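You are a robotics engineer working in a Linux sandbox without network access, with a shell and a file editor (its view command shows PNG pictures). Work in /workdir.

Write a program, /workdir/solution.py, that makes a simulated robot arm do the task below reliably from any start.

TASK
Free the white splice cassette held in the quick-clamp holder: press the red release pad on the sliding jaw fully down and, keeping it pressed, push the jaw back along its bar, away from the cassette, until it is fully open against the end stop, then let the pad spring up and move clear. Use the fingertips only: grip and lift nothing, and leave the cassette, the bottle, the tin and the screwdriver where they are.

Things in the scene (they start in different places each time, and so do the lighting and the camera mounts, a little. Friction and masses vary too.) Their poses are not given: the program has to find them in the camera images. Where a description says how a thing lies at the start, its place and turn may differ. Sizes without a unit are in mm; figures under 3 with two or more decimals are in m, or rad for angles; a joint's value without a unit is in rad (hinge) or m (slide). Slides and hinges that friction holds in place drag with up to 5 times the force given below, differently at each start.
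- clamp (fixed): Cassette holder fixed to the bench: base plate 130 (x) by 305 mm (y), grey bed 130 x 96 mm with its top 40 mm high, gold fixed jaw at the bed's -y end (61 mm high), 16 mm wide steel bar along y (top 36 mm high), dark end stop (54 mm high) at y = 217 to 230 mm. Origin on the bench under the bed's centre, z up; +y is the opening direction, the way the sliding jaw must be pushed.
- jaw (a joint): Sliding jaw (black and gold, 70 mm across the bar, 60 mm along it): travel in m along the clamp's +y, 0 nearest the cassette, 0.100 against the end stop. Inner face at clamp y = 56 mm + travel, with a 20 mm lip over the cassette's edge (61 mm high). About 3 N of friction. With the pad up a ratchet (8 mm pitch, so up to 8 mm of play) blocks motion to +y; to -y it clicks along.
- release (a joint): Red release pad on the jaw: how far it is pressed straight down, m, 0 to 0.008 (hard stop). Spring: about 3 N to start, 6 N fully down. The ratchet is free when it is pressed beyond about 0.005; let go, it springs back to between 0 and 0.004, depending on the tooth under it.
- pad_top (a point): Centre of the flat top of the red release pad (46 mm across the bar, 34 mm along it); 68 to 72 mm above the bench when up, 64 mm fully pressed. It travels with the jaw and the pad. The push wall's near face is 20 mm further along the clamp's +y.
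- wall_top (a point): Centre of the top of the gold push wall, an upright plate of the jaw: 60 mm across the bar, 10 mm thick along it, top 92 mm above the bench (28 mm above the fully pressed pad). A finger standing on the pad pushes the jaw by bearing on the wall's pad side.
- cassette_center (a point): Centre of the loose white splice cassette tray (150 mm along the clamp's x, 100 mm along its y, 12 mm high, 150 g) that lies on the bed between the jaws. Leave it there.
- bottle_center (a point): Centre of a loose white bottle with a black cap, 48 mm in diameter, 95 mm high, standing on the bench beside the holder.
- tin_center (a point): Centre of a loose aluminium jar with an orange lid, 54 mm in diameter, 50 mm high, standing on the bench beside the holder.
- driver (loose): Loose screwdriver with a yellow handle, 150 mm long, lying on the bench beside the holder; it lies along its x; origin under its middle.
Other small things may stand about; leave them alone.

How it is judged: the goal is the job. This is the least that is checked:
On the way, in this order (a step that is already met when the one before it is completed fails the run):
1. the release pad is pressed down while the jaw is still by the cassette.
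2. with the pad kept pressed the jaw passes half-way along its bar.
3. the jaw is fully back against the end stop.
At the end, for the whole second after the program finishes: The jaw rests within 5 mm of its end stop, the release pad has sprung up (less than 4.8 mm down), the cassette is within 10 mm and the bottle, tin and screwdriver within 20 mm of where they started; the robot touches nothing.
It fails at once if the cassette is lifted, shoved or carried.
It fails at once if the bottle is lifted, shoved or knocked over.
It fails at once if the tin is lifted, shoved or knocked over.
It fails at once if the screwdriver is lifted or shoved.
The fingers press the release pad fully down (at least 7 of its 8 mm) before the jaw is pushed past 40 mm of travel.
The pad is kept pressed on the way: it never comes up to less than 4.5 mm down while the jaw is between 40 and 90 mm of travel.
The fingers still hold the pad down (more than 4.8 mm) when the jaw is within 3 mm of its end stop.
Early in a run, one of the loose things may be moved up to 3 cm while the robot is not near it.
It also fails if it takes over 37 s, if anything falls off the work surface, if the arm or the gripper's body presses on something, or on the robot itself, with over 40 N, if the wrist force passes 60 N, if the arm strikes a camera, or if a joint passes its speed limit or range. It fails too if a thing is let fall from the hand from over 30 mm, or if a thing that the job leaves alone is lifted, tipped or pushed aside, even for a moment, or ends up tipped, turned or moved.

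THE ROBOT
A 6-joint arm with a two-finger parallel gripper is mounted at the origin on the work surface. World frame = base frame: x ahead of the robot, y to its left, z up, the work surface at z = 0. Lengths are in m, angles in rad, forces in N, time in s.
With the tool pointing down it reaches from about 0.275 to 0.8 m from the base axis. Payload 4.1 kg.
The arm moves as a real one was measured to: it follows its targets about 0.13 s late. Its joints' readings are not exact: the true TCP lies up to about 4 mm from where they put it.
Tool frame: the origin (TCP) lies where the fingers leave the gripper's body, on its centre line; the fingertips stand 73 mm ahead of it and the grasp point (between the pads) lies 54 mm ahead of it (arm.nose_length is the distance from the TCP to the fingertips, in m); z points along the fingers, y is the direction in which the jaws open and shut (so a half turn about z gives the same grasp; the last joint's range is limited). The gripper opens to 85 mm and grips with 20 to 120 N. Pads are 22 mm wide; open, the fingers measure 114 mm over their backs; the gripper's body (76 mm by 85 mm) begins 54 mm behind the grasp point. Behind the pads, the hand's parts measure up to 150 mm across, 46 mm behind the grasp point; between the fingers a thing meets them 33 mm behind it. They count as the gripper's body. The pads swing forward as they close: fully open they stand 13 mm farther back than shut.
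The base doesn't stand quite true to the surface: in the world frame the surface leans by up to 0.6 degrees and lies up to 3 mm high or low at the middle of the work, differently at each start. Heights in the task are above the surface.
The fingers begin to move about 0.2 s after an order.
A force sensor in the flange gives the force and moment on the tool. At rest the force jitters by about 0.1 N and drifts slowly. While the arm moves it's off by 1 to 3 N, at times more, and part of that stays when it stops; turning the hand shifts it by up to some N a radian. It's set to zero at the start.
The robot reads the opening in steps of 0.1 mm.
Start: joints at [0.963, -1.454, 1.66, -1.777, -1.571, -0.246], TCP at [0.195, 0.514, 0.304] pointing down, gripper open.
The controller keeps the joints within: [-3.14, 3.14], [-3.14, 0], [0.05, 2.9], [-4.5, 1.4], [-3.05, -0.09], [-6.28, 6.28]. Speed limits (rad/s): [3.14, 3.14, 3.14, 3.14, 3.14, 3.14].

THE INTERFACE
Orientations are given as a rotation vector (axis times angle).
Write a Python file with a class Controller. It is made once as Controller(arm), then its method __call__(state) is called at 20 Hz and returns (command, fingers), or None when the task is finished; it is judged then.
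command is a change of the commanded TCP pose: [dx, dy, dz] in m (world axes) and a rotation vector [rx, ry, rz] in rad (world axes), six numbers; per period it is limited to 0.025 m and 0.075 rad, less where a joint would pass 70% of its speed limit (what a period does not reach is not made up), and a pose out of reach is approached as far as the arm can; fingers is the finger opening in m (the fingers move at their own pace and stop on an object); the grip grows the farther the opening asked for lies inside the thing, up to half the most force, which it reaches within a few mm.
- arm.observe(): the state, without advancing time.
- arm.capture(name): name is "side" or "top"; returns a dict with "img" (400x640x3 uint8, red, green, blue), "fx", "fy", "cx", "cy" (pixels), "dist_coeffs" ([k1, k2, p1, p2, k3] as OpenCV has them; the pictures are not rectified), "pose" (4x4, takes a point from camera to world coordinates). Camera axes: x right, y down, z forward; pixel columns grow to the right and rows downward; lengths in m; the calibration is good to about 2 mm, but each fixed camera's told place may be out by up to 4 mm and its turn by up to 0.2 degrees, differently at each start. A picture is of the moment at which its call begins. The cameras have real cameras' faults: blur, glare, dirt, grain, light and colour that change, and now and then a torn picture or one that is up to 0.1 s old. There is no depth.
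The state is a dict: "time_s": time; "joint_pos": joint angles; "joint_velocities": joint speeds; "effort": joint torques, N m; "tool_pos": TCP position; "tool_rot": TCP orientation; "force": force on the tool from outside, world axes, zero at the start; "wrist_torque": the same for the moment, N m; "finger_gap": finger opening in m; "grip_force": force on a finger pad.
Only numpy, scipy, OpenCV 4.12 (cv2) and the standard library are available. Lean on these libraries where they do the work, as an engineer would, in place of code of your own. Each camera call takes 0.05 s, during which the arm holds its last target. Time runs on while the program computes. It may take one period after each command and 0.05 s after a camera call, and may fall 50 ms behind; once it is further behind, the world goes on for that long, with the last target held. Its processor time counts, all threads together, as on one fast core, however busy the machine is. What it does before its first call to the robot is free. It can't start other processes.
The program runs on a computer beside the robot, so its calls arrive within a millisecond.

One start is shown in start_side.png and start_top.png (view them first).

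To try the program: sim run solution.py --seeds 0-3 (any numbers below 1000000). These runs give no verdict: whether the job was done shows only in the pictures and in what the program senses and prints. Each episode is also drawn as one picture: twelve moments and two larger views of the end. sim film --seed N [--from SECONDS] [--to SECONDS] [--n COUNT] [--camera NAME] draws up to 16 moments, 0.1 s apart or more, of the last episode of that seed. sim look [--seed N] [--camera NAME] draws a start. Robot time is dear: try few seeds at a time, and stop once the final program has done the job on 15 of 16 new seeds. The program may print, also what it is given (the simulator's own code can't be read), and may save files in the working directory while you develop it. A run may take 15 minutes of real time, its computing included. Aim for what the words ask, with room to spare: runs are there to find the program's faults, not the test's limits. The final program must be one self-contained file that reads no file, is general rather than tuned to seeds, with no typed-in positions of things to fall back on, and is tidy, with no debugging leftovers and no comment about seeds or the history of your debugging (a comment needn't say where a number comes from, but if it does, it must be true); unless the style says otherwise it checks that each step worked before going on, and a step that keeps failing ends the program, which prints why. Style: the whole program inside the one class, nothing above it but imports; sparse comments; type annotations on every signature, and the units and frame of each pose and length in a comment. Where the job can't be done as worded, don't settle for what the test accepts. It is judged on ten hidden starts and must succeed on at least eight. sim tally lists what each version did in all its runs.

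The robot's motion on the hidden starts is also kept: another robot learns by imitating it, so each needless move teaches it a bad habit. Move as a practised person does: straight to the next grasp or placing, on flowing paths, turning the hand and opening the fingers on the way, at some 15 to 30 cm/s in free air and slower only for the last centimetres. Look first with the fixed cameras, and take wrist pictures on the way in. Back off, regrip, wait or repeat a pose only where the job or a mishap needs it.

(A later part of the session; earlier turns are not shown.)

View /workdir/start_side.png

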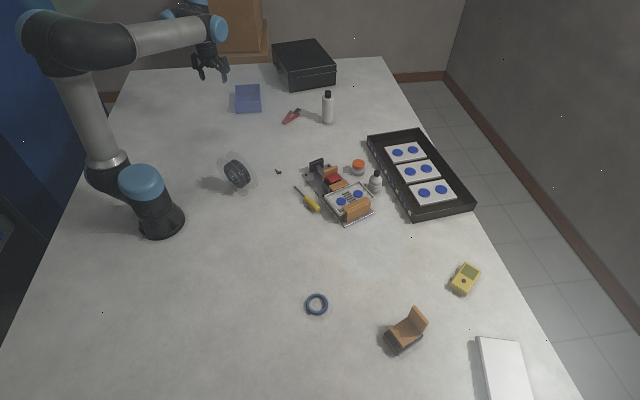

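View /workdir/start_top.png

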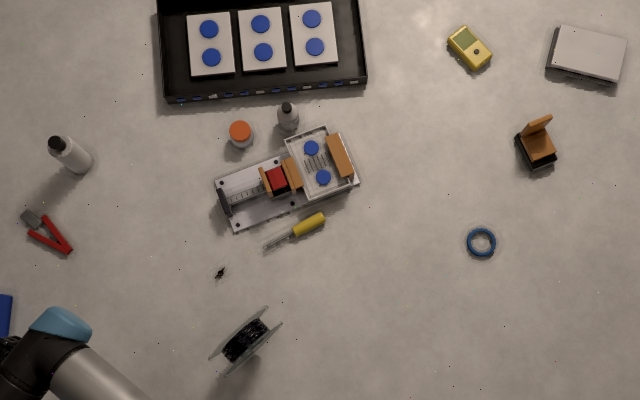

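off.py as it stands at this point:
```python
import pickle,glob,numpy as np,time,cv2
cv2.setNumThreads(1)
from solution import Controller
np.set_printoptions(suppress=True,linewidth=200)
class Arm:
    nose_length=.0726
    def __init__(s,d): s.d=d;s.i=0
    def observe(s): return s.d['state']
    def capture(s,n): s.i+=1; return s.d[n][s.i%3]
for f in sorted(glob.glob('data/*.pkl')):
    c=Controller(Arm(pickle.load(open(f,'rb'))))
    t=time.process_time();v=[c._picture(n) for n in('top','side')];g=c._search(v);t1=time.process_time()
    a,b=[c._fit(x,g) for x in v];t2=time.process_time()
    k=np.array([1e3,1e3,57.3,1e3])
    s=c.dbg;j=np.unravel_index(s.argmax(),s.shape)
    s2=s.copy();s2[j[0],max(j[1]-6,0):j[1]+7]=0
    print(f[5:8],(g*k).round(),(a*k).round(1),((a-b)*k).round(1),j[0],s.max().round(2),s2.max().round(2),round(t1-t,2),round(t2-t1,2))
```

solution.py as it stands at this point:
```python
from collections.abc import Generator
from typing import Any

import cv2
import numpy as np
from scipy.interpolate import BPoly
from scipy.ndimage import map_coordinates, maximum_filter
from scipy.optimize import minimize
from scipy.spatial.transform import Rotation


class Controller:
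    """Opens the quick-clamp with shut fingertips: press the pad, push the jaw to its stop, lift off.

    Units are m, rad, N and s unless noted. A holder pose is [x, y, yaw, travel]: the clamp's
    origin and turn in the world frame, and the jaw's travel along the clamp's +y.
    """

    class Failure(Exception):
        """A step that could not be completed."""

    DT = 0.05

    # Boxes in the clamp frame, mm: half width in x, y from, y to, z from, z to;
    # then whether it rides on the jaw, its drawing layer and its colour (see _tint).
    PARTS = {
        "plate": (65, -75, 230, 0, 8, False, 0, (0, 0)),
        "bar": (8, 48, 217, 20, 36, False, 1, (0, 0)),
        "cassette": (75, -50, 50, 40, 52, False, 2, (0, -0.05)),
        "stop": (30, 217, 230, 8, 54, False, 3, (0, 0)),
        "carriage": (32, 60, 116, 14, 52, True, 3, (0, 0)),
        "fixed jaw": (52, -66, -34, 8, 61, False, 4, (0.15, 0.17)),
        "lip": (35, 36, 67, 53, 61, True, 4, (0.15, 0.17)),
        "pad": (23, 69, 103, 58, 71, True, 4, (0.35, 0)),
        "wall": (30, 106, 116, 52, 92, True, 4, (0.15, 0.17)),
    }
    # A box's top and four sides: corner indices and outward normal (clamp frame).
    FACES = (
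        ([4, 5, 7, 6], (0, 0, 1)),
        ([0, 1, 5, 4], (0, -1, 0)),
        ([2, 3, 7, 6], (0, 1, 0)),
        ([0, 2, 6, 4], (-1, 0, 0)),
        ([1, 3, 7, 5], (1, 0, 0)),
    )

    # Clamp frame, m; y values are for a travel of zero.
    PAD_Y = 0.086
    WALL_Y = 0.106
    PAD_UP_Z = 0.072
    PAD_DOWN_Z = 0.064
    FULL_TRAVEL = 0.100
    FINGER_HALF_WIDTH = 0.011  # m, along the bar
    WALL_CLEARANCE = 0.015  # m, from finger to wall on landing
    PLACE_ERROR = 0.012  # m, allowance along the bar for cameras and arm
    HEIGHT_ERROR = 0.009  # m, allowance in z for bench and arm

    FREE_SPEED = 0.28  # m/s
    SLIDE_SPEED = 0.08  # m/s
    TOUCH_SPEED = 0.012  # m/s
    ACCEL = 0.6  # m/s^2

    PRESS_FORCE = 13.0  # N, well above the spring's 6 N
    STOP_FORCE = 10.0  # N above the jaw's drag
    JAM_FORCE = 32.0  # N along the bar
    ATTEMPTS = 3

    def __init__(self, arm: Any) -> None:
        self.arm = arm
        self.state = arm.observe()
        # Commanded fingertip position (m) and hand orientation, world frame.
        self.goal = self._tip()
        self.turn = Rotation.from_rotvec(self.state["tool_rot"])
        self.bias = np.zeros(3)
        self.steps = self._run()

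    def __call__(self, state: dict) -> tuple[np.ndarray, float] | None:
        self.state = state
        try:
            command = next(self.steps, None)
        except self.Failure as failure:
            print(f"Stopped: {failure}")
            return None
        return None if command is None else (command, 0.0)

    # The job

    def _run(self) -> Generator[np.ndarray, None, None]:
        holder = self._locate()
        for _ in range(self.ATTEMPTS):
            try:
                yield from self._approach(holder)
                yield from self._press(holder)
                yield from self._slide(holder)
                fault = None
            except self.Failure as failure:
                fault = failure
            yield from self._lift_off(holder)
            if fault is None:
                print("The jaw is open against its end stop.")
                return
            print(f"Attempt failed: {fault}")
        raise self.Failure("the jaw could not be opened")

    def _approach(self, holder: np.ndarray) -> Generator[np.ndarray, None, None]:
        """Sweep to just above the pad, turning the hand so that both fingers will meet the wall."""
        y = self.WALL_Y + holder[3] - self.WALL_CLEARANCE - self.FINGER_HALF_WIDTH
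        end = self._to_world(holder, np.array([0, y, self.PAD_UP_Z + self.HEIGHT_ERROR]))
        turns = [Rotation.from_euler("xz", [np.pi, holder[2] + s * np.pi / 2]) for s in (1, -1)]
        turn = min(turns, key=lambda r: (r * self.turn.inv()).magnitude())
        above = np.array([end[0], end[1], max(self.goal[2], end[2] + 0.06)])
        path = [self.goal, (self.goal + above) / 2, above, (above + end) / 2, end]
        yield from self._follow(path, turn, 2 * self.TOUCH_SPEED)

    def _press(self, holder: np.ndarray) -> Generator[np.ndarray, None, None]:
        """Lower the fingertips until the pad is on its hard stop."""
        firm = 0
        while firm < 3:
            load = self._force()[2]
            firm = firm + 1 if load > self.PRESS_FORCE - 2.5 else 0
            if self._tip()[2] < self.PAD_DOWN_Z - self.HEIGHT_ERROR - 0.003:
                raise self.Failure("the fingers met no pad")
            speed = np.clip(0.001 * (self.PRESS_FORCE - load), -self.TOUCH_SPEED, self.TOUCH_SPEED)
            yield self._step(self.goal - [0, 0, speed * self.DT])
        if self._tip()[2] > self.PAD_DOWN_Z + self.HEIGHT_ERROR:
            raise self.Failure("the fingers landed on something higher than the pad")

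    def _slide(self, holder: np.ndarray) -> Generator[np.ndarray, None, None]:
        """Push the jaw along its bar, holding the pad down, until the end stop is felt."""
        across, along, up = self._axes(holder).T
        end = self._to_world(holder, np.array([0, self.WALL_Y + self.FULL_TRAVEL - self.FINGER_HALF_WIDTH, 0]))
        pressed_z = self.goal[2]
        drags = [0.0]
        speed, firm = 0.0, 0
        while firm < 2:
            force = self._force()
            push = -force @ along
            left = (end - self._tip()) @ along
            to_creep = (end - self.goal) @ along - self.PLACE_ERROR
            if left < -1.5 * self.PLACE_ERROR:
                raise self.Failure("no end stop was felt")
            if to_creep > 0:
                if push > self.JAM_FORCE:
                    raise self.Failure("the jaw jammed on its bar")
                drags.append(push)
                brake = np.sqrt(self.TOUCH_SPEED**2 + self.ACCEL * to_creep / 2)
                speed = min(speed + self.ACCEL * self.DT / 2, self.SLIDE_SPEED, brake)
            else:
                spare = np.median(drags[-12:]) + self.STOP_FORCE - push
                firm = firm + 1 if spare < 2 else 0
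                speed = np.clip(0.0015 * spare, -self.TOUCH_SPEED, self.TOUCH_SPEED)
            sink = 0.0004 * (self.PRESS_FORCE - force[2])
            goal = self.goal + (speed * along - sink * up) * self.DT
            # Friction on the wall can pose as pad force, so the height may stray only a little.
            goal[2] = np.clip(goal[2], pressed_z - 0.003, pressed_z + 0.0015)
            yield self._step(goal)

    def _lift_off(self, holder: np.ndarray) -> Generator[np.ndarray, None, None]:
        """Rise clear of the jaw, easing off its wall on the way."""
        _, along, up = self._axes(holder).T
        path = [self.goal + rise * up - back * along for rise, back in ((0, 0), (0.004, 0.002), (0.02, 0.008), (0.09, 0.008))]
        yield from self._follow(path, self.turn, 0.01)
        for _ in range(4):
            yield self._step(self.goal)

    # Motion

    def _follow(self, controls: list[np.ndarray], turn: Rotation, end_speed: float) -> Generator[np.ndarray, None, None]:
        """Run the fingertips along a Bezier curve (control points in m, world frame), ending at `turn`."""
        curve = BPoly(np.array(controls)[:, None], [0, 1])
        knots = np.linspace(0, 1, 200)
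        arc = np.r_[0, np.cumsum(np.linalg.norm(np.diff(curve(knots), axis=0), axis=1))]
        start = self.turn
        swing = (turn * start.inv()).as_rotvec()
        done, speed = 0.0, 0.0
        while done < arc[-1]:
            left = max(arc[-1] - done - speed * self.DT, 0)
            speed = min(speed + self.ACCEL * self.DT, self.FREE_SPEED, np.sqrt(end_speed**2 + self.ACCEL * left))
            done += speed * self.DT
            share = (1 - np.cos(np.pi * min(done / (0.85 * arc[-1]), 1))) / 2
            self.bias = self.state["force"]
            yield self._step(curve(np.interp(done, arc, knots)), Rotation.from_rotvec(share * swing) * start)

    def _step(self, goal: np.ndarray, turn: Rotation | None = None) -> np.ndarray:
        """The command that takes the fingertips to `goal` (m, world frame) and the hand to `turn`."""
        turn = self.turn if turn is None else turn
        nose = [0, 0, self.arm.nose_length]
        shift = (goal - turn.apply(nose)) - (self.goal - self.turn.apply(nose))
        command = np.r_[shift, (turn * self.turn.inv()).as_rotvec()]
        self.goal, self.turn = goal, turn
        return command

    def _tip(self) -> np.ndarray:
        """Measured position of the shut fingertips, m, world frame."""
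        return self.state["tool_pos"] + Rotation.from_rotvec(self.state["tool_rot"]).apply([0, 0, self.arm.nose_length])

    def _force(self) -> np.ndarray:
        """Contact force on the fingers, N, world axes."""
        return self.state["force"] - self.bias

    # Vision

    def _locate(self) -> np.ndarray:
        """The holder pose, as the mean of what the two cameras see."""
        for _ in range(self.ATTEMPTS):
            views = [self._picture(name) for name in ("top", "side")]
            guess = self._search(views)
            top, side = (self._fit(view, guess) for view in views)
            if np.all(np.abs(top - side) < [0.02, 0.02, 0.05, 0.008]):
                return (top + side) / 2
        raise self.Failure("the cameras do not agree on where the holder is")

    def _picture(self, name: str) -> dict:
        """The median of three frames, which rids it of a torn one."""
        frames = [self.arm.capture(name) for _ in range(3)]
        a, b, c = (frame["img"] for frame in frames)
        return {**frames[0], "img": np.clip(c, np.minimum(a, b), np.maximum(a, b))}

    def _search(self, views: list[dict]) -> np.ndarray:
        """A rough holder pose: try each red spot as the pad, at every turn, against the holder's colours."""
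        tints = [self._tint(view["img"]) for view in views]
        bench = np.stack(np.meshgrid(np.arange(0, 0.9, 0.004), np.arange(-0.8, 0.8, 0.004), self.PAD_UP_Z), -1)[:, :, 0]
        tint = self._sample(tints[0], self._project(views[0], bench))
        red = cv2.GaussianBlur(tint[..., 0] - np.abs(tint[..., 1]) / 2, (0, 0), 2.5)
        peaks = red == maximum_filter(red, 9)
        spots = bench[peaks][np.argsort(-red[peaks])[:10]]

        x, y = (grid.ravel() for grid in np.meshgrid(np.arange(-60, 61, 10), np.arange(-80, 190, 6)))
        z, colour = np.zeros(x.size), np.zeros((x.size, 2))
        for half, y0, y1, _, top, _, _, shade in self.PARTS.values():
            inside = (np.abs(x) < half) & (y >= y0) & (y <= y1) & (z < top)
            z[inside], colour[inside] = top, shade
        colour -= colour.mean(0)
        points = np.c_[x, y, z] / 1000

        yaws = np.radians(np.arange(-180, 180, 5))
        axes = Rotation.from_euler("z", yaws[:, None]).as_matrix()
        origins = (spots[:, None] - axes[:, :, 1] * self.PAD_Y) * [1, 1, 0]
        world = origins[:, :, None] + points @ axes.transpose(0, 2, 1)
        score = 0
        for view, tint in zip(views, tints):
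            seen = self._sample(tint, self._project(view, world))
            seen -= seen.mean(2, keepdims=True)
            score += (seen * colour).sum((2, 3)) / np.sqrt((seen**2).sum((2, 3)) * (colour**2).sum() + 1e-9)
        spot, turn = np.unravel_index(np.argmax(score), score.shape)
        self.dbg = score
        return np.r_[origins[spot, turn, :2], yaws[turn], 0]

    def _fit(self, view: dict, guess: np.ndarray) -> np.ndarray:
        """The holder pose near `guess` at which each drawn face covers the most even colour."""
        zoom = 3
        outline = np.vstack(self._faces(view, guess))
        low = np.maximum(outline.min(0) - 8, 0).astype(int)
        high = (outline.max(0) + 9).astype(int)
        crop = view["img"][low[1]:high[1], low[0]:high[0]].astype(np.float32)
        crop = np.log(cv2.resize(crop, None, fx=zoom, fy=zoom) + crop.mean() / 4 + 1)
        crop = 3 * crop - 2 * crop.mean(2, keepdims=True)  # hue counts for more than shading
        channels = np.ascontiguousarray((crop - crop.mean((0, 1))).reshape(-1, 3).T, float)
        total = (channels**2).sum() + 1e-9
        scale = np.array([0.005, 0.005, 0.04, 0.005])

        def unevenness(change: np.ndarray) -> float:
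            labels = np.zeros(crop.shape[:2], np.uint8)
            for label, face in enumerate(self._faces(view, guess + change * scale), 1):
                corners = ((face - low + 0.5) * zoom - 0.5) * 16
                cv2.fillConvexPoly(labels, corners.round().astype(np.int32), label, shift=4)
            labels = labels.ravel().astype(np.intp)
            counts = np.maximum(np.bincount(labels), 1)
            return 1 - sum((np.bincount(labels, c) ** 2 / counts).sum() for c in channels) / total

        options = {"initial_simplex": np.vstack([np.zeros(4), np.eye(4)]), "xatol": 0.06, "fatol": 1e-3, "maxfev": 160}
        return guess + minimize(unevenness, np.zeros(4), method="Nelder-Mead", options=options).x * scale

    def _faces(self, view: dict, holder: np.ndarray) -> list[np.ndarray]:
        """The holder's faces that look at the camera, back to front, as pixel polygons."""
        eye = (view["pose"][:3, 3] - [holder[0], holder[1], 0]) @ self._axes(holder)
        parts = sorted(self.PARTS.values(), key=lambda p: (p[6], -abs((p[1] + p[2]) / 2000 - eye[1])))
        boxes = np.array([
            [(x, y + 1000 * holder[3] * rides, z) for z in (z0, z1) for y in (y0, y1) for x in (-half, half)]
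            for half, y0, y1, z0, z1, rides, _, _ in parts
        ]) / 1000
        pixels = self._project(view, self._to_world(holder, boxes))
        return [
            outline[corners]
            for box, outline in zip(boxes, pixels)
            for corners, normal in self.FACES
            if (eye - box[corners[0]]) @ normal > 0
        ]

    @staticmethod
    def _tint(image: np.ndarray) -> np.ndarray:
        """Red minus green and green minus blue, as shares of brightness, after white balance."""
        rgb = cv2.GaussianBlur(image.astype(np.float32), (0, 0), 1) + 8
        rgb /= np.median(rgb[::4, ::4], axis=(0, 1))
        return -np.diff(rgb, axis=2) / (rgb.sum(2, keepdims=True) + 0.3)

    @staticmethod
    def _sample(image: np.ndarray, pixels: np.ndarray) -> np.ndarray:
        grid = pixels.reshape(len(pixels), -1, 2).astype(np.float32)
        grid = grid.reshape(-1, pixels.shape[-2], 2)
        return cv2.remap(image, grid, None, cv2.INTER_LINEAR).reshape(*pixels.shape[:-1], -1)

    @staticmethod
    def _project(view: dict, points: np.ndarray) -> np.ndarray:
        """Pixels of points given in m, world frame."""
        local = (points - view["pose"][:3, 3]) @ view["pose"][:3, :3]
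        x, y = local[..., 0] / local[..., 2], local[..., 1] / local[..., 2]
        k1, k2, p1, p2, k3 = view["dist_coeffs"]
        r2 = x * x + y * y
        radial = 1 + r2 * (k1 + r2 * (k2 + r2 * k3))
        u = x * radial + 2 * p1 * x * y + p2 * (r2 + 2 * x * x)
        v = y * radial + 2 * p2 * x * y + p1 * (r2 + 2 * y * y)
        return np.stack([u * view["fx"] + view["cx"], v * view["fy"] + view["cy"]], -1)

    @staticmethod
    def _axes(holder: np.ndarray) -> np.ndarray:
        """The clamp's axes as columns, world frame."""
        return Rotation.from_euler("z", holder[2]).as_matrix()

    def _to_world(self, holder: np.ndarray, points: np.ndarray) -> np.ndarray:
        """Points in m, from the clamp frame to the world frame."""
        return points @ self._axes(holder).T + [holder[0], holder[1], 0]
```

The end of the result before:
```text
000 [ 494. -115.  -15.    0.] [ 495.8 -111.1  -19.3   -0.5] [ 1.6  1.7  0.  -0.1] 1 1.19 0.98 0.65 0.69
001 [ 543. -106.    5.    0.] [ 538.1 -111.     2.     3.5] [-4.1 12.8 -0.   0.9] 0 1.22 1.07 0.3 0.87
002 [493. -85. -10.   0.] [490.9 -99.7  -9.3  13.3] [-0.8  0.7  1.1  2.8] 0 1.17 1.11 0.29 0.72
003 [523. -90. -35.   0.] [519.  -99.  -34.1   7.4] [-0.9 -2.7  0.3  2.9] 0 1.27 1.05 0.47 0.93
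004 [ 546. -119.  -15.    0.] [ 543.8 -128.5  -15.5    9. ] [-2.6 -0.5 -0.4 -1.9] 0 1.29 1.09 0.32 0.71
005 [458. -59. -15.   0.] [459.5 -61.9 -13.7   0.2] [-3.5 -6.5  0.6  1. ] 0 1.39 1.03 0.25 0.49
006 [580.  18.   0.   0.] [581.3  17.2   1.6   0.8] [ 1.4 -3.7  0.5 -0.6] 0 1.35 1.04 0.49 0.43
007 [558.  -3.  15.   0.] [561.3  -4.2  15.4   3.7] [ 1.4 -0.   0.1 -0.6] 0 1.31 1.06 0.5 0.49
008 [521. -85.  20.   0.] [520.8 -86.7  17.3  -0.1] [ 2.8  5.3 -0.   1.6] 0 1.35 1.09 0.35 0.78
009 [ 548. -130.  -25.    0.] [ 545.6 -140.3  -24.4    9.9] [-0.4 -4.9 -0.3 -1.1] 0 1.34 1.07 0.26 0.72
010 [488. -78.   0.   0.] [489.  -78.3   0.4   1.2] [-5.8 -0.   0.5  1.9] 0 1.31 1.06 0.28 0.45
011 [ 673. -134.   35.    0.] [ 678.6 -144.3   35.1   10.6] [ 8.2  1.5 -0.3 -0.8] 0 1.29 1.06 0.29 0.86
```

```bash
cd /workdir; python3 - <<'E'
s=open('solution.py').read()
s=s.replace('''52, False, 2, (0, -0.05)),''','''52, False, 2, (0, 0)),''')
s=s.replace('''np.meshgrid(np.arange(-60, 61, 10), np.arange(-80, 190, 6))''','''np.meshgrid(np.arange(-60, 61, 8), np.arange(-80, 150, 6))''')
s=s.replace('''        for half, y0, y1, _, top, _, _, shade in self.PARTS.values():
            inside = (np.abs(x) < half) & (y >= y0) & (y <= y1) & (z < top)
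            z[inside], colour[inside] = top, shade
''','''        for half, y0, y1, _, top, rides, _, shade in self.PARTS.values():
            own_y = y - 1000 * self.USUAL_TRAVEL * rides
            inside = (np.abs(x) < half) & (own_y >= y0) & (own_y <= y1) & (z < top)
            z[inside], colour[inside] = top, shade
        colour[np.hypot(np.abs(x) - 36, y) < 17] = (-0.1, -0.25)  # the cassette's two blue discs
''')
s=s.replace("axes[:, :, 1] * self.PAD_Y)","axes[:, :, 1] * (self.PAD_Y + self.USUAL_TRAVEL))")
s=s.replace("yaws[turn], 0]","yaws[turn], self.USUAL_TRAVEL]")
s=s.replace("    FULL_TRAVEL = 0.100\n","    FULL_TRAVEL = 0.100\n    USUAL_TRAVEL = 0.006  # first guess for a jaw that is by the cassette\n")
s=s.replace('''        grid = pixels.reshape(len(pixels), -1, 2).astype(np.float32)
        grid = grid.reshape(-1, pixels.shape[-2], 2)
''','''        grid = pixels.reshape(-1, pixels.shape[-2], 2).astype(np.float32)
''')
s=s.replace("np.arange(0, 0.9, 0.004), np.arange(-0.8, 0.8, 0.004)","np.arange(0, 0.9, 0.005), np.arange(-0.8, 0.8, 0.005)").replace("(0, 0), 2.5)","(0, 0), 2)").replace("[:10]]","[:6]]")
open('solution.py','w').write(s)
E
OMP_NUM_THREADS=1 python3 off.py
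cat > mk.py <<'E'
# development wrapper: solution + logging
s=open('solution.py').read().replace('class Controller:','class Base:')
s+='''

import pickle, os, time
class Controller(Base):
    def __init__(self, arm):
        super().__init__(arm); self.log=[]; self.phase='start'; self.views=[]; self.holders=[]
    def _picture(self,n):
        v=super()._picture(n); self.views.append((n,v)); return v
    def _fit(self,v,g):
        r=super()._fit(v,g); print('fit',np.round(r*[1e3,1e3,57.3,1e3],1).tolist()); return r
    def _approach(self,h):
        self.phase='approach'; self.holders.append(h); return super()._approach(h)
    def _press(self,h):
        self.phase='press'; return super()._press(h)
    def _slide(self,h):
        self.phase='slide'; return super()._slide(h)
    def _lift_off(self,h):
        self.phase='lift'; return super()._lift_off(h)
    def __call__(self,s):
        r=super().__call__(s)
        self.log.append(dict(s,phase=self.phase,goal=self.goal.copy(),tip=self._tip(),f=self._force()))
        if r is None:
            end=[(n,Base._picture(self,n)) for n in('top','side')]
            os.makedirs('logs',exist_ok=True)
            pickle.dump(dict(log=self.log,views=self.views,holders=self.holders,end=end),open(f'logs/{len(os.listdir("logs")):03d}.pkl','wb'))
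        return r
'''
open('dev.py','w').write(s)
E
cat > plot.py <<'E'
import pickle,sys,numpy as np
from scipy.spatial.transform import Rotation as R
np.set_printoptions(suppress=True,linewidth=200)
d=pickle.load(open(f'logs/{int(sys.argv[1]):03d}.pkl','rb'));h=d['holders'][0];A=R.from_euler('z',h[2]).as_matrix();o=np.r_[h[:2],0]
for i,l in enumerate(d['log']):
    if l['phase']=='approach' and i%4 and d['log'][min(i+8,len(d['log'])-1)]['phase']=='approach': continue
    print(f"{l['time_s']:.2f} {l['phase']:8}",((l['goal']-o)@A*1e3).round(1),((l['tip']-o)@A*1e3).round(1),(l['f']@A).round(1),(l['force']@A).round(1),round(l['finger_gap']*1e3,1))
E
```

```text
000 [ 491. -124.  -15.    6.] [ 496.3 -110.9  -19.    -0.7] [ 2.   1.8  0.3 -0.1] 1 1.21 1.01 0.35 0.74
001 [ 535. -112.    0.    6.] [ 538.1 -111.     2.1    3.6] [-4.1 11.9 -0.1  1.1] 0 1.42 1.06 0.17 0.46
002 [489. -91. -10.   6.] [490.8 -99.9  -9.4  13.2] [-1.9 -0.5  0.8  4.6] 0 1.44 1.04 0.16 0.51
003 [522. -95. -35.   6.] [518.8 -98.5 -34.4   7.2] [-1.7 -1.5 -0.1  1.5] 0 1.62 1.06 0.17 0.59
004 [ 541. -124.  -15.    6.] [ 545.7 -128.7  -14.7    9.4] [-0.2 -0.8  0.3 -0.9] 0 1.46 1.0 0.17 0.37
005 [464. -66. -10.   6.] [459.6 -61.8 -13.7  -0.1] [-3.3 -6.   0.7  0.3] 0 1.55 1.06 0.12 0.43
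006 [580.  13.   0.   6.] [580.7  17.3   1.2   0.8] [ 1.7 -3.7  0.4  0.1] 0 1.51 1.02 0.12 0.3
007 [559.  -9.  15.   6.] [561.3  -4.   15.5   3.5] [ 1.2 -0.8  0.1 -0. ] 0 1.5 1.06 0.12 0.59
008 [526. -91.  20.   6.] [520.7 -86.8  17.3  -0. ] [2.8 5.1 0.1 1.7] 0 1.52 1.12 0.16 0.82
009 [ 546. -133.  -25.    6.] [ 545.4 -140.6  -24.    10.2] [-0.5 -5.4  0.2 -0.6] 0 1.61 1.07 0.18 0.51
010 [485. -82.   0.   6.] [487.7 -78.4  -0.2   1.4] [-6.5  0.1 -0.1  2. ] 0 1.42 1.0 0.17 0.5
011 [ 678. -140.   35.    6.] [ 679.9 -144.7   35.6   12.1] [9.3 0.9 0.3 1.4] 0 1.46 1.03 0.16 0.63
```

```bash
cd /workdir; python3 mk.py; sim run dev.py --seeds 1-1; python3 plot.py 0; ls pics
```

```text
seed 1: ran (11.47 s, 0.23 s of it while the program computed)
  peaks (forces smoothed over 0.04 s; joint_speed as a share of its limit): {'wrist_N': 30.23, 'joint_speed': 0.3}
  printed:
    fit [538.1, -111.0, 2.1, 3.6]
    fit [542.3, -122.9, 2.2, 2.5]
    The jaw is open against its end stop.
seed 1 drawn, picture: /workdir/pics/film_13_1.png
1 run
0.00 approach [-320.6  642.7  231.3] [-321.3  644.   231.3] [0. 0. 0.] [0. 0. 0.] 85.4
0.72 approach [-310.1  624.5  231.3] [-319.2  640.2  231.2] [0. 0. 0.] [-0.7  0.9 -1.2] 85.4
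0.93 approach [-287.8  585.4  231.3] [-306.8  619.   231.3] [0. 0. 0.] [-1.2  1.6 -0.5] 59.0
1.12 approach [-259.9  536.9  231. ] [-283.2  578.2  231.3] [0. 0. 0.] [-0.4  0.8 -0.3] 28.2
1.32 approach [-232.1  488.3  230.5] [-255.5  530.1  231.1] [0. 0. 0.] [0.2 1.  0.5] 0.2
1.52 approach [-204.3  439.7  229.5] [-227.7  481.6  230.5] [0. 0. 0.] [0.4 0.8 0.3] 0.0
1.73 approach [-176.4  391.1  227.8] [-199.9  433.1  229.3] [0. 0. 0.] [-0.6  0.8 -0.1] 0.0
1.93 approach [-148.6  342.6  225.1] [-172.1  384.5  227.4] [0. 0. 0.] [1.2 1.  0.5] 0.0
2.12 approach [-120.9  294.1  221. ] [-144.3  336.1  224.6] [0. 0. 0.] [0.3 2.3 0.2] 0.0
2.33 approach [-93.2 245.8 214.9] [-116.6  287.7  220.2] [0. 0. 0.] [1.1 1.5 0.5] 0.0
2.52 approach [-65.8 197.9 205.6] [-89.  239.4 213.7] [0. 0. 0.] [0.6 2.4 1. ] 0.0
2.73 approach [-39.  151.1 190.7] [-61.6 191.6 203.7] [0. 0. 0.] [1.1 0.5 0.6] 0.0
2.92 approach [-16.1 111.2 166.5] [-35.1 145.4 187.5] [0. 0. 0.] [0.6 1.3 0.8] 0.0
3.12 approach [ -3.7  89.5 134.9] [-14.  108.2 162. ] [0. 0. 0.] [1.5 0.6 1.1] 0.0
3.33 approach [ -0.4  83.7 106.6] [ -3.3  89.  130.7] [0. 0. 0.] [ 1.2  1.4 -0.1] 0.0
3.42 approach [-0.1 83.2 96.3] [ -1.3  85.3 116.2] [0. 0. 0.] [2.2 1.7 0.3] 0.0
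3.48 approach [-0.  83.1 92.2] [ -0.8  84.4 109.8] [0. 0. 0.] [1.8 1.3 0.1] 0.0
3.52 approach [-0.  83.1 88.7] [ -0.4  83.8 104. ] [0. 0. 0.] [ 0.6  1.5 -0.1] 0.0
3.58 approach [-0.  83.1 85.9] [-0.3 83.5 98.9] [0. 0. 0.] [ 1.4  1.2 -0.3] 0.0
3.62 approach [-0.  83.  83.8] [-0.2 83.2 94.5] [0. 0. 0.] [ 1.5  1.1 -0.6] 0.0
3.67 approach [-0.  83.  82.2] [-0.1 83.2 90.8] [0. 0. 0.] [ 1.   1.2 -0.2] 0.0
3.73 approach [-0. 83. 81.] [-0.1 83.1 87.7] [0. 0. 0.] [ 1.7  1.7 -0.4] 0.0
3.77 approach [ 0. 83. 81.] [-0.  83.1 85.3] [0. 0. 0.] [ 1.4  1.7 -0. ] 0.0
3.83 press    [ 0.  83.  80.4] [-0.  83.1 83.4] [-0.1 -0.2 -0.4] [ 1.3  1.5 -0.4] 0.0
3.88 press    [ 0.  83.  79.8] [-0.1 83.1 82.1] [-0.2  0.2 -0.1] [ 1.2  1.9 -0.1] 0.0
3.92 press    [ 0.  83.  79.2] [-0.1 83.1 81.3] [-0.2 -0.4  0.4] [1.2 1.3 0.4] 0.0
3.98 press    [ 0.  83.  78.6] [-0.  83.  80.7] [-0.4 -0.2  0.3] [1.  1.5 0.3] 0.0
4.03 press    [ 0. 83. 78.] [-0.  83.1 80.1] [-0.8 -0.4  0.4] [0.6 1.3 0.4] 0.0
4.08 press    [ 0.  83.  77.4] [ 0.  83.  79.5] [-0.2 -0.1  0.2] [1.2 1.6 0.2] 0.0
4.12 press    [ 0.  83.  76.8] [ 0.  83.1 78.9] [-0.3 -0.4  0.2] [1.1 1.3 0.2] 0.0
4.17 press    [ 0.  83.  76.2] [ 0.  83.1 78.3] [-0.1 -0.3  0.4] [1.3 1.4 0.4] 0.0
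4.22 press    [ 0.  83.  75.6] [-0.  83.1 77.7] [-0.  -0.4  0.1] [1.4 1.3 0. ] 0.0
4.28 press    [ 0. 83. 75.] [-0.  83.  77.1] [-0.1 -0.3  0.2] [1.3 1.5 0.2] 0.0
4.33 press    [ 0.  83.  74.4] [ 0.  83.  76.5] [-0.3 -0.3  0.3] [1.1 1.4 0.3] 0.0
4.38 press    [ 0.  83.  73.8] [ 0.  83.  75.9] [-0.1 -0.2  0.5] [1.3 1.6 0.5] 0.0
4.42 press    [ 0.  83.  73.2] [-0.  83.  75.3] [-0.3 -0.7  0.5] [1.1 1.  0.5] 0.0
4.47 press    [ 0.  83.  72.6] [-0.  83.  74.7] [-0.3 -0.4  0.4] [1.1 1.3 0.4] 0.0
4.53 press    [ 0. 83. 72.] [ 0.  83.  74.1] [ 0.2 -0.2  0.3] [1.6 1.5 0.3] 0.0
4.58 press    [ 0.  83.  71.4] [ 0.  83.  73.5] [ 0.3 -0.4  0.5] [1.7 1.3 0.5] 0.0
4.62 press    [ 0.  83.  70.8] [-0.  83.1 72.9] [ 0.  -0.5  0.4] [1.4 1.2 0.4] 0.0
4.67 press    [ 0.  83.  70.2] [ 0.  83.  72.3] [-0.3 -0.7  0.2] [1.1 1.  0.2] 0.0
4.72 press    [ 0.  83.  69.6] [-0.  83.  71.7] [-0.1 -0.4  0.5] [1.3 1.3 0.5] 0.0
4.78 press    [ 0. 83. 69.] [ 0.  83.  71.1] [-0.2 -0.2  0.8] [1.2 1.5 0.7] 0.0
4.83 press    [ 0.  83.  68.4] [-0.  83.1 70.5] [ 0.  -0.   0.4] [1.4 1.7 0.4] 0.0
4.88 press    [ 0. 83. 68.] [ 0.  83.  69.9] [-1.1  0.1  4.4] [0.3 1.8 4.4] 0.0
4.92 press    [ 0.  83.  67.5] [ 0.1 83.  69.4] [-1.8  0.1  4.3] [-0.4  1.8  4.2] 0.0
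4.97 press    [ 0.  83.  67.1] [ 0.1 83.  68.9] [-1.8 -0.3  4.7] [-0.4  1.5  4.6] 0.0
5.03 press    [ 0.  83.  66.7] [ 0.1 83.  68.4] [-1.9 -0.1  4.8] [-0.5  1.7  4.8] 0.0
5.08 press    [ 0.  83.  66.3] [ 0.1 83.  68. ] [-2.1  0.2  4.9] [-0.7  1.9  4.9] 0.0
5.12 press    [ 0.  83.  65.9] [ 0.1 83.  67.6] [-1.9  0.1  5.4] [-0.5  1.8  5.4] 0.0
5.17 press    [ 0.  83.  65.5] [ 0.1 83.  67.1] [-2.2  0.2  5.4] [-0.8  1.9  5.4] 0.0
5.22 press    [ 0.  83.  65.2] [ 0.1 83.  66.7] [-2.2  0.4  5.6] [-0.8  2.1  5.6] 0.0
5.28 press    [ 0.  83.  64.8] [ 0.1 83.  66.4] [-1.9  0.4  5.9] [-0.6  2.1  5.9] 0.0
5.33 press    [ 0.  83.  64.5] [ 0.1 83.  66. ] [-2.6  0.3  6.1] [-1.2  2.   6.1] 0.0
5.38 press    [ 0.  83.  64.1] [ 0.1 83.  65.6] [-2.6  0.3  5.6] [-1.2  2.   5.6] 0.0
5.42 press    [ 0.  83.  63.7] [ 0.1 83.  65.3] [-2.5  0.3  5.9] [-1.1  2.   5.8] 0.0
5.47 press    [ 0.  83.  63.4] [ 0.1 83.  64.9] [-2.9  0.4  6.2] [-1.5  2.1  6.2] 0.0
5.53 press    [ 0.  83.  63.5] [ 0.2 83.  64.7] [-5.3  1.8 14.7] [-4.   3.5 14.7] 0.0
5.58 press    [ 0.  83.  63.8] [ 0.3 83.  64.6] [-7.6  2.7 19.4] [-6.2  4.4 19.3] 0.0
5.62 press    [ 0.  83.  64.2] [ 0.3 83.  64.6] [-8.6  3.1 21. ] [-7.2  4.8 21. ] 0.0
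5.67 slide    [ 0.  83.8 64.3] [ 0.3 83.  64.6] [-8.1  2.8 19.2] [-6.7  4.5 19.2] 0.0
5.72 slide    [ 0.  85.3 64.4] [ 0.2 83.1 64.7] [-7.   1.7 15.2] [-5.6  3.4 15.2] 0.0
5.78 slide    [ 0.  87.5 64.3] [ 0.2 83.2 64.8] [-5.8 -0.4 11.3] [-4.4  1.3 11.3] 0.0
5.83 slide    [ 0.  90.5 64.2] [ 0.2 83.6 64.8] [-3.8 -6.6  7.3] [-2.4 -4.9  7.2] 0.0
5.88 slide    [ 0.  94.3 64.1] [ 0.2 84.5 64.8] [-1.3 -6.7  5.9] [ 0.1 -5.   5.8] 0.0
5.92 slide    [ 0.  98.3 63.9] [ 0.4 86.4 64.9] [-0.9 -6.3  5.3] [ 0.5 -4.6  5.3] -0.0
5.97 slide    [ -0.  102.3  63.8] [ 0.4 89.1 64.8] [-1.1 -6.7  5.6] [ 0.3 -5.   5.5] -0.0
6.03 slide    [ -0.  106.3  63.6] [ 0.4 92.3 64.7] [-0.2 -7.7  6.2] [ 1.2 -6.   6.2] -0.0
6.08 slide    [ -0.  110.3  63.5] [ 0.5 95.9 64.7] [ 0.  -8.6  7.9] [ 1.4 -6.9  7.9] -0.0
6.12 slide    [ -0.  114.3  63.4] [ 0.6 99.6 64.6] [ -0.6 -17.5   6.8] [  0.8 -15.8   6.8] -0.0
6.17 slide    [ -0.  118.3  63.4] [  0.6 103.1  64.6] [ -2.4 -13.5  10.1] [ -1.  -11.8  10.1] -0.0
6.22 slide    [ -0.  122.3  63.4] [  0.6 107.   64.5] [ -3.4 -12.7  12.5] [ -2.  -10.9  12.4] -0.0
6.28 slide    [ -0.  126.3  63.4] [  0.6 110.9  64.5] [ -4.5 -13.3  14.1] [ -3.1 -11.5  14.1] -0.0
6.33 slide    [ -0.  130.3  63.4] [  0.6 114.9  64.5] [ -5.1 -13.3  14.2] [ -3.8 -11.6  14.2] 0.0
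6.38 slide    [ -0.  134.3  63.4] [  0.6 118.9  64.5] [ -5.8 -12.9  14.8] [ -4.4 -11.2  14.7] 0.0
6.42 slide    [ -0.  138.3  63.5] [  0.6 122.9  64.5] [ -4.6 -12.7  15.1] [ -3.3 -11.   15.1] 0.0
6.47 slide    [ -0.  142.3  63.5] [  0.6 127.   64.5] [ -4.6 -13.4  14.1] [ -3.2 -11.7  14.1] 0.0
6.53 slide    [ -0.  146.3  63.5] [  0.6 131.   64.5] [ -4.8 -13.7  14.2] [ -3.4 -12.   14.2] 0.0
6.58 slide    [ -0.  150.3  63.5] [  0.6 135.   64.5] [ -5.6 -12.8  14.3] [ -4.2 -11.1  14.3] 0.0
6.62 slide    [ -0.  154.3  63.6] [  0.6 139.   64.5] [ -4.7 -13.1  13.7] [ -3.3 -11.4  13.7] 0.0
6.67 slide    [ -0.  158.3  63.6] [  0.6 143.   64.5] [ -5.4 -13.7  13.5] [ -4.  -12.   13.5] 0.0
6.72 slide    [ -0.  162.3  63.6] [  0.5 147.   64.5] [ -5.3 -14.   13.9] [ -3.9 -12.3  13.8] 0.0
6.78 slide    [ -0.  166.3  63.6] [  0.5 151.   64.5] [ -5.4 -13.1  13.2] [ -4.  -11.4  13.2] 0.0
6.83 slide    [ -0.  169.9  63.6] [  0.5 155.   64.5] [ -5.4 -13.   13. ] [ -4.  -11.3  13. ] 0.0
6.88 slide    [ -0.  173.1  63.6] [  0.5 159.   64.5] [ -4.9 -13.1  13.4] [ -3.6 -11.4  13.3] 0.0
6.92 slide    [ -0.  175.9  63.6] [  0.5 162.9  64.5] [ -5.8 -12.8  13.3] [ -4.4 -11.1  13.3] 0.0
6.97 slide    [ -0.  178.3  63.6] [  0.5 166.6  64.5] [ -5.9 -12.8  13.7] [ -4.5 -11.   13.7] 0.0
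7.03 slide    [ -0.  180.2  63.6] [  0.5 169.9  64.5] [ -5.7 -13.   13.6] [ -4.3 -11.3  13.6] 0.0
7.08 slide    [ -0.  181.8  63.7] [  0.5 172.9  64.5] [ -5.6 -12.9  13.9] [ -4.2 -11.2  13.9] 0.0
7.12 slide    [ -0.  182.9  63.7] [  0.5 175.4  64.5] [ -5.7 -12.5  13.9] [ -4.3 -10.8  13.8] 0.0
7.17 slide    [ -0.  183.6  63.7] [  0.5 177.6  64.5] [ -5.6 -12.5  12.9] [ -4.2 -10.8  12.8] 0.0
7.22 slide    [ -0.  184.2  63.7] [  0.5 179.3  64.5] [ -5.2 -13.1  12.5] [ -3.9 -11.4  12.5] 0.0
7.28 slide    [ -0.  184.8  63.6] [  0.5 180.6  64.5] [ -5.1 -13.2  12.6] [ -3.7 -11.5  12.5] 0.0
7.33 slide    [ -0.  185.4  63.7] [  0.5 181.6  64.6] [ -5.4 -13.   13.1] [ -4.  -11.3  13.1] 0.0
7.38 slide    [ -0.  186.   63.7] [  0.5 182.4  64.5] [ -5.6 -12.9  13.2] [ -4.2 -11.2  13.2] 0.0
7.42 slide    [ -0.  186.6  63.7] [  0.5 183.1  64.5] [ -5.8 -13.1  13.2] [ -4.4 -11.4  13.1] 0.0
7.47 slide    [ -0.  187.2  63.7] [  0.5 183.7  64.5] [ -5.6 -12.9  13.6] [ -4.2 -11.2  13.6] 0.0
7.53 slide    [ -0.  187.8  63.7] [  0.5 184.3  64.5] [ -5.8 -12.8  13. ] [ -4.4 -11.1  13. ] 0.0
7.58 slide    [ -0.  188.4  63.7] [  0.5 184.9  64.5] [ -5.5 -13.   13.2] [ -4.1 -11.3  13.2] 0.0
7.62 slide    [ -0.  189.   63.7] [  0.5 185.5  64.5] [ -5.4 -12.7  12.9] [ -4.  -10.9  12.9] 0.0
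7.67 slide    [ -0.  189.6  63.7] [  0.5 186.1  64.5] [ -5.3 -13.1  13. ] [ -3.9 -11.4  13. ] 0.0
7.72 slide    [ -0.  190.2  63.7] [  0.5 186.7  64.6] [ -5.1 -13.   13.1] [ -3.7 -11.3  13. ] 0.0
7.78 slide    [ -0.  190.8  63.7] [  0.5 187.3  64.5] [ -5.2 -12.9  13.4] [ -3.8 -11.2  13.4] 0.0
7.83 slide    [ -0.  191.4  63.7] [  0.5 187.9  64.5] [ -5.4 -12.5  13.6] [ -4.  -10.8  13.6] 0.0
7.88 slide    [ -0.  192.   63.7] [  0.4 188.5  64.5] [ -5.2 -12.9  13. ] [ -3.8 -11.2  13. ] 0.0
7.92 slide    [ -0.  192.6  63.7] [  0.4 189.1  64.5] [ -5.5 -13.2  13. ] [ -4.1 -11.4  13. ] 0.0
7.97 slide    [ -0.  193.2  63.7] [  0.4 189.7  64.5] [ -5.  -13.1  13. ] [ -3.6 -11.3  13. ] 0.0
8.03 slide    [ -0.  193.8  63.7] [  0.5 190.3  64.6] [ -5.4 -12.7  13. ] [ -4.  -11.   12.9] 0.0
8.07 slide    [ -0.  194.4  63.7] [  0.5 190.9  64.6] [ -5.4 -12.8  13.2] [ -4.  -11.1  13.2] 0.0
8.12 slide    [ -0.  195.   63.7] [  0.4 191.5  64.5] [ -4.9 -13.   13.1] [ -3.5 -11.3  13.1] 0.0
8.18 slide    [ -0.  195.6  63.7] [  0.4 192.2  64.5] [ -5.3 -12.7  13.3] [ -3.9 -11.   13.3] 0.0
8.22 slide    [ -0.  196.2  63.7] [  0.4 192.7  64.5] [ -5.6 -13.   13.1] [ -4.2 -11.2  13.1] 0.0
8.28 slide    [ -0.  196.8  63.7] [  0.5 193.3  64.6] [ -5.8 -12.9  12.9] [ -4.4 -11.1  12.8] 0.0
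8.32 slide    [ -0.  197.4  63.7] [  0.4 193.9  64.5] [ -5.5 -12.8  13. ] [ -4.1 -11.   13. ] 0.0
8.38 slide    [ -0.  198.   63.7] [  0.4 194.5  64.5] [ -5.7 -13.   13.3] [ -4.3 -11.3  13.2] 0.0
8.43 slide    [ -0.  198.6  63.7] [  0.4 195.1  64.5] [ -5.6 -13.1  12.9] [ -4.3 -11.4  12.9] 0.0
8.47 slide    [ -0.  199.   63.7] [  0.4 195.7  64.5] [ -5.5 -17.1  12. ] [ -4.1 -15.4  12. ] 0.0
8.53 slide    [ -0.  199.1  63.7] [  0.4 195.8  64.5] [ -6.  -21.6  12. ] [ -4.6 -19.9  12. ] 0.0
8.57 slide    [ -0.  198.9  63.7] [  0.4 195.9  64.5] [ -6.5 -25.8  12.2] [ -5.1 -24.1  12.2] -0.0
8.62 lift     [ -0.  198.3  65. ] [  0.4 196.   64.5] [0. 0. 0.] [ -5.2 -26.4  12.6] -0.0
8.68 lift     [ -0.  197.3  67.9] [  0.4 196.   64.6] [0. 0. 0.] [ -5.3 -26.3  12. ] -0.0
8.72 lift     [ -0.  196.2  72.2] [  0.3 195.8  64.7] [0. 0. 0.] [  0.8 -24.6  -1. ] -0.0
8.78 lift     [ -0.  195.   78.1] [  0.1 195.7  65.4] [0. 0. 0.] [  7.2 -19.4 -11.9] -0.0
8.82 lift     [ -0.  194.   85.5] [  0.1 195.5  67.5] [0. 0. 0.] [  5.6 -12.2  -7.2] -0.0
8.88 lift     [ -0.  193.   94.5] [  0.  195.3  71.3] [0. 0. 0.] [ 1.7 -3.9 -6.2] -0.0
8.93 lift     [ -0.  192.3 103.1] [ -0.2 195.   76.5] [0. 0. 0.] [ 0.5  1.9 -1.8] -0.0
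8.97 lift     [ -0.  191.9 111.1] [ -0.1 194.3  83.3] [0. 0. 0.] [ 0.7  1.2 -1.4] 0.0
9.03 lift     [ -0.  191.5 118.3] [  0.  193.5  91.1] [0. 0. 0.] [ 1.2  0.7 -1.1] 0.0
9.07 lift     [ -0.  191.3 124.8] [  0.1 192.7  99.3] [0. 0. 0.] [ 1.   0.9 -0.6] 0.0
9.12 lift     [ -0.  191.2 130.6] [  0.2 192.2 107.2] [0. 0. 0.] [0.8 1.6 0.2] 0.0
9.18 lift     [ -0.  191.1 135.7] [  0.2 191.8 114.6] [0. 0. 0.] [ 1.7  1.5 -0.2] 0.0
9.22 lift     [ -0.  191.  140.1] [  0.2 191.5 121.4] [0. 0. 0.] [2.1 1.5 0. ] 0.0
9.28 lift     [ -0.  191.  143.9] [  0.2 191.3 127.5] [0. 0. 0.] [ 1.1  1.8 -0.2] 0.0
9.32 lift     [ -0.  190.9 146.9] [  0.2 191.1 132.9] [0. 0. 0.] [1.  1.4 0.1] 0.0
9.38 lift     [ -0.  190.9 149.3] [  0.2 191.  137.6] [0. 0. 0.] [ 0.8  0.4 -0.2] 0.0
9.43 lift     [ -0.  190.9 151.1] [  0.1 191.  141.7] [0. 0. 0.] [ 1.1  1.6 -0.4] 0.0
9.47 lift     [ -0.  190.9 152.3] [  0.1 190.9 145. ] [0. 0. 0.] [ 1.2  1.2 -0.1] 0.0
9.53 lift     [ -0.  190.9 153. ] [  0.1 190.9 147.7] [0. 0. 0.] [ 1.   1.3 -0.3] 0.0
9.57 lift     [ -0.  190.9 153.5] [  0.1 190.9 149.8] [0. 0. 0.] [1.4 1.8 0.4] 0.0
9.62 lift     [ -0.  190.9 153.7] [  0.1 190.9 151.3] [0. 0. 0.] [1.3 1.2 0.2] 0.0
9.68 lift     [ -0.  190.9 153.7] [  0.1 190.9 152.4] [ 0.3  0.4 -0.5] [ 1.6  1.6 -0.3] 0.0
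9.72 lift     [ -0.  190.9 153.7] [  0.  190.9 153. ] [ 0.3 -0.  -0.5] [ 1.6  1.2 -0.3] 0.0
9.78 lift     [ -0.  190.9 153.7] [  0.  190.9 153.4] [-0.2  0.3 -0.2] [ 1.1  1.5 -0. ] 0.0
9.82 lift     [ -0.  190.9 153.7] [  0.  190.9 153.5] [-0.2  0.2 -0.5] [ 1.1  1.4 -0.3] 0.0
9.88 lift     [ -0.  190.9 153.7] [  0.  190.9 153.6] [-0.1  0.4 -0.4] [ 1.2  1.6 -0.2] 0.0
film_13_1.png
look_1.png
look_2.png
look_3.png
look_4.png
```

View /workdir/pics/film_13_1.png

```bash
cd /workdir; cat > endv.py <<'E'
import pickle,sys,numpy as np,cv2
from solution import Controller as C
c=C.__new__(C);tiles=[]
for k in sys.argv[1:]:
    d=pickle.load(open(f'logs/{int(k):03d}.pkl','rb'));h=d['holders'][0];row=[]
    for n in('top','side'):
      for v in (dict(d['views'][:2])[n],dict(d['end'])[n]):
        u=c._project(v,c._to_world(h,np.array([0,.08,.05]))).astype(int);w=115 if n=='top' else 66
        im=cv2.getRectSubPix(v['img'],(2*w,int(1.6*w)),tuple(map(float,u)))[...,::-1]
        im=np.clip(im*(150/np.median(im)),0,255).astype(np.uint8) if np.median(im)<150 else im
        row.append(cv2.resize(im,(480 if len(sys.argv)<7 else 245,384 if len(sys.argv)<7 else 196),interpolation=cv2.INTER_CUBIC))
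    tiles.append(np.hstack(row))
if len(tiles)>5:
    if len(tiles)%2: tiles.append(tiles[0]*0)
    tiles=[np.hstack(tiles[i:i+2]) for i in range(0,len(tiles),2)]
cv2.imwrite('end.png',np.vstack(tiles))
E
python3 endv.py 0
```

View /workdir/end.png

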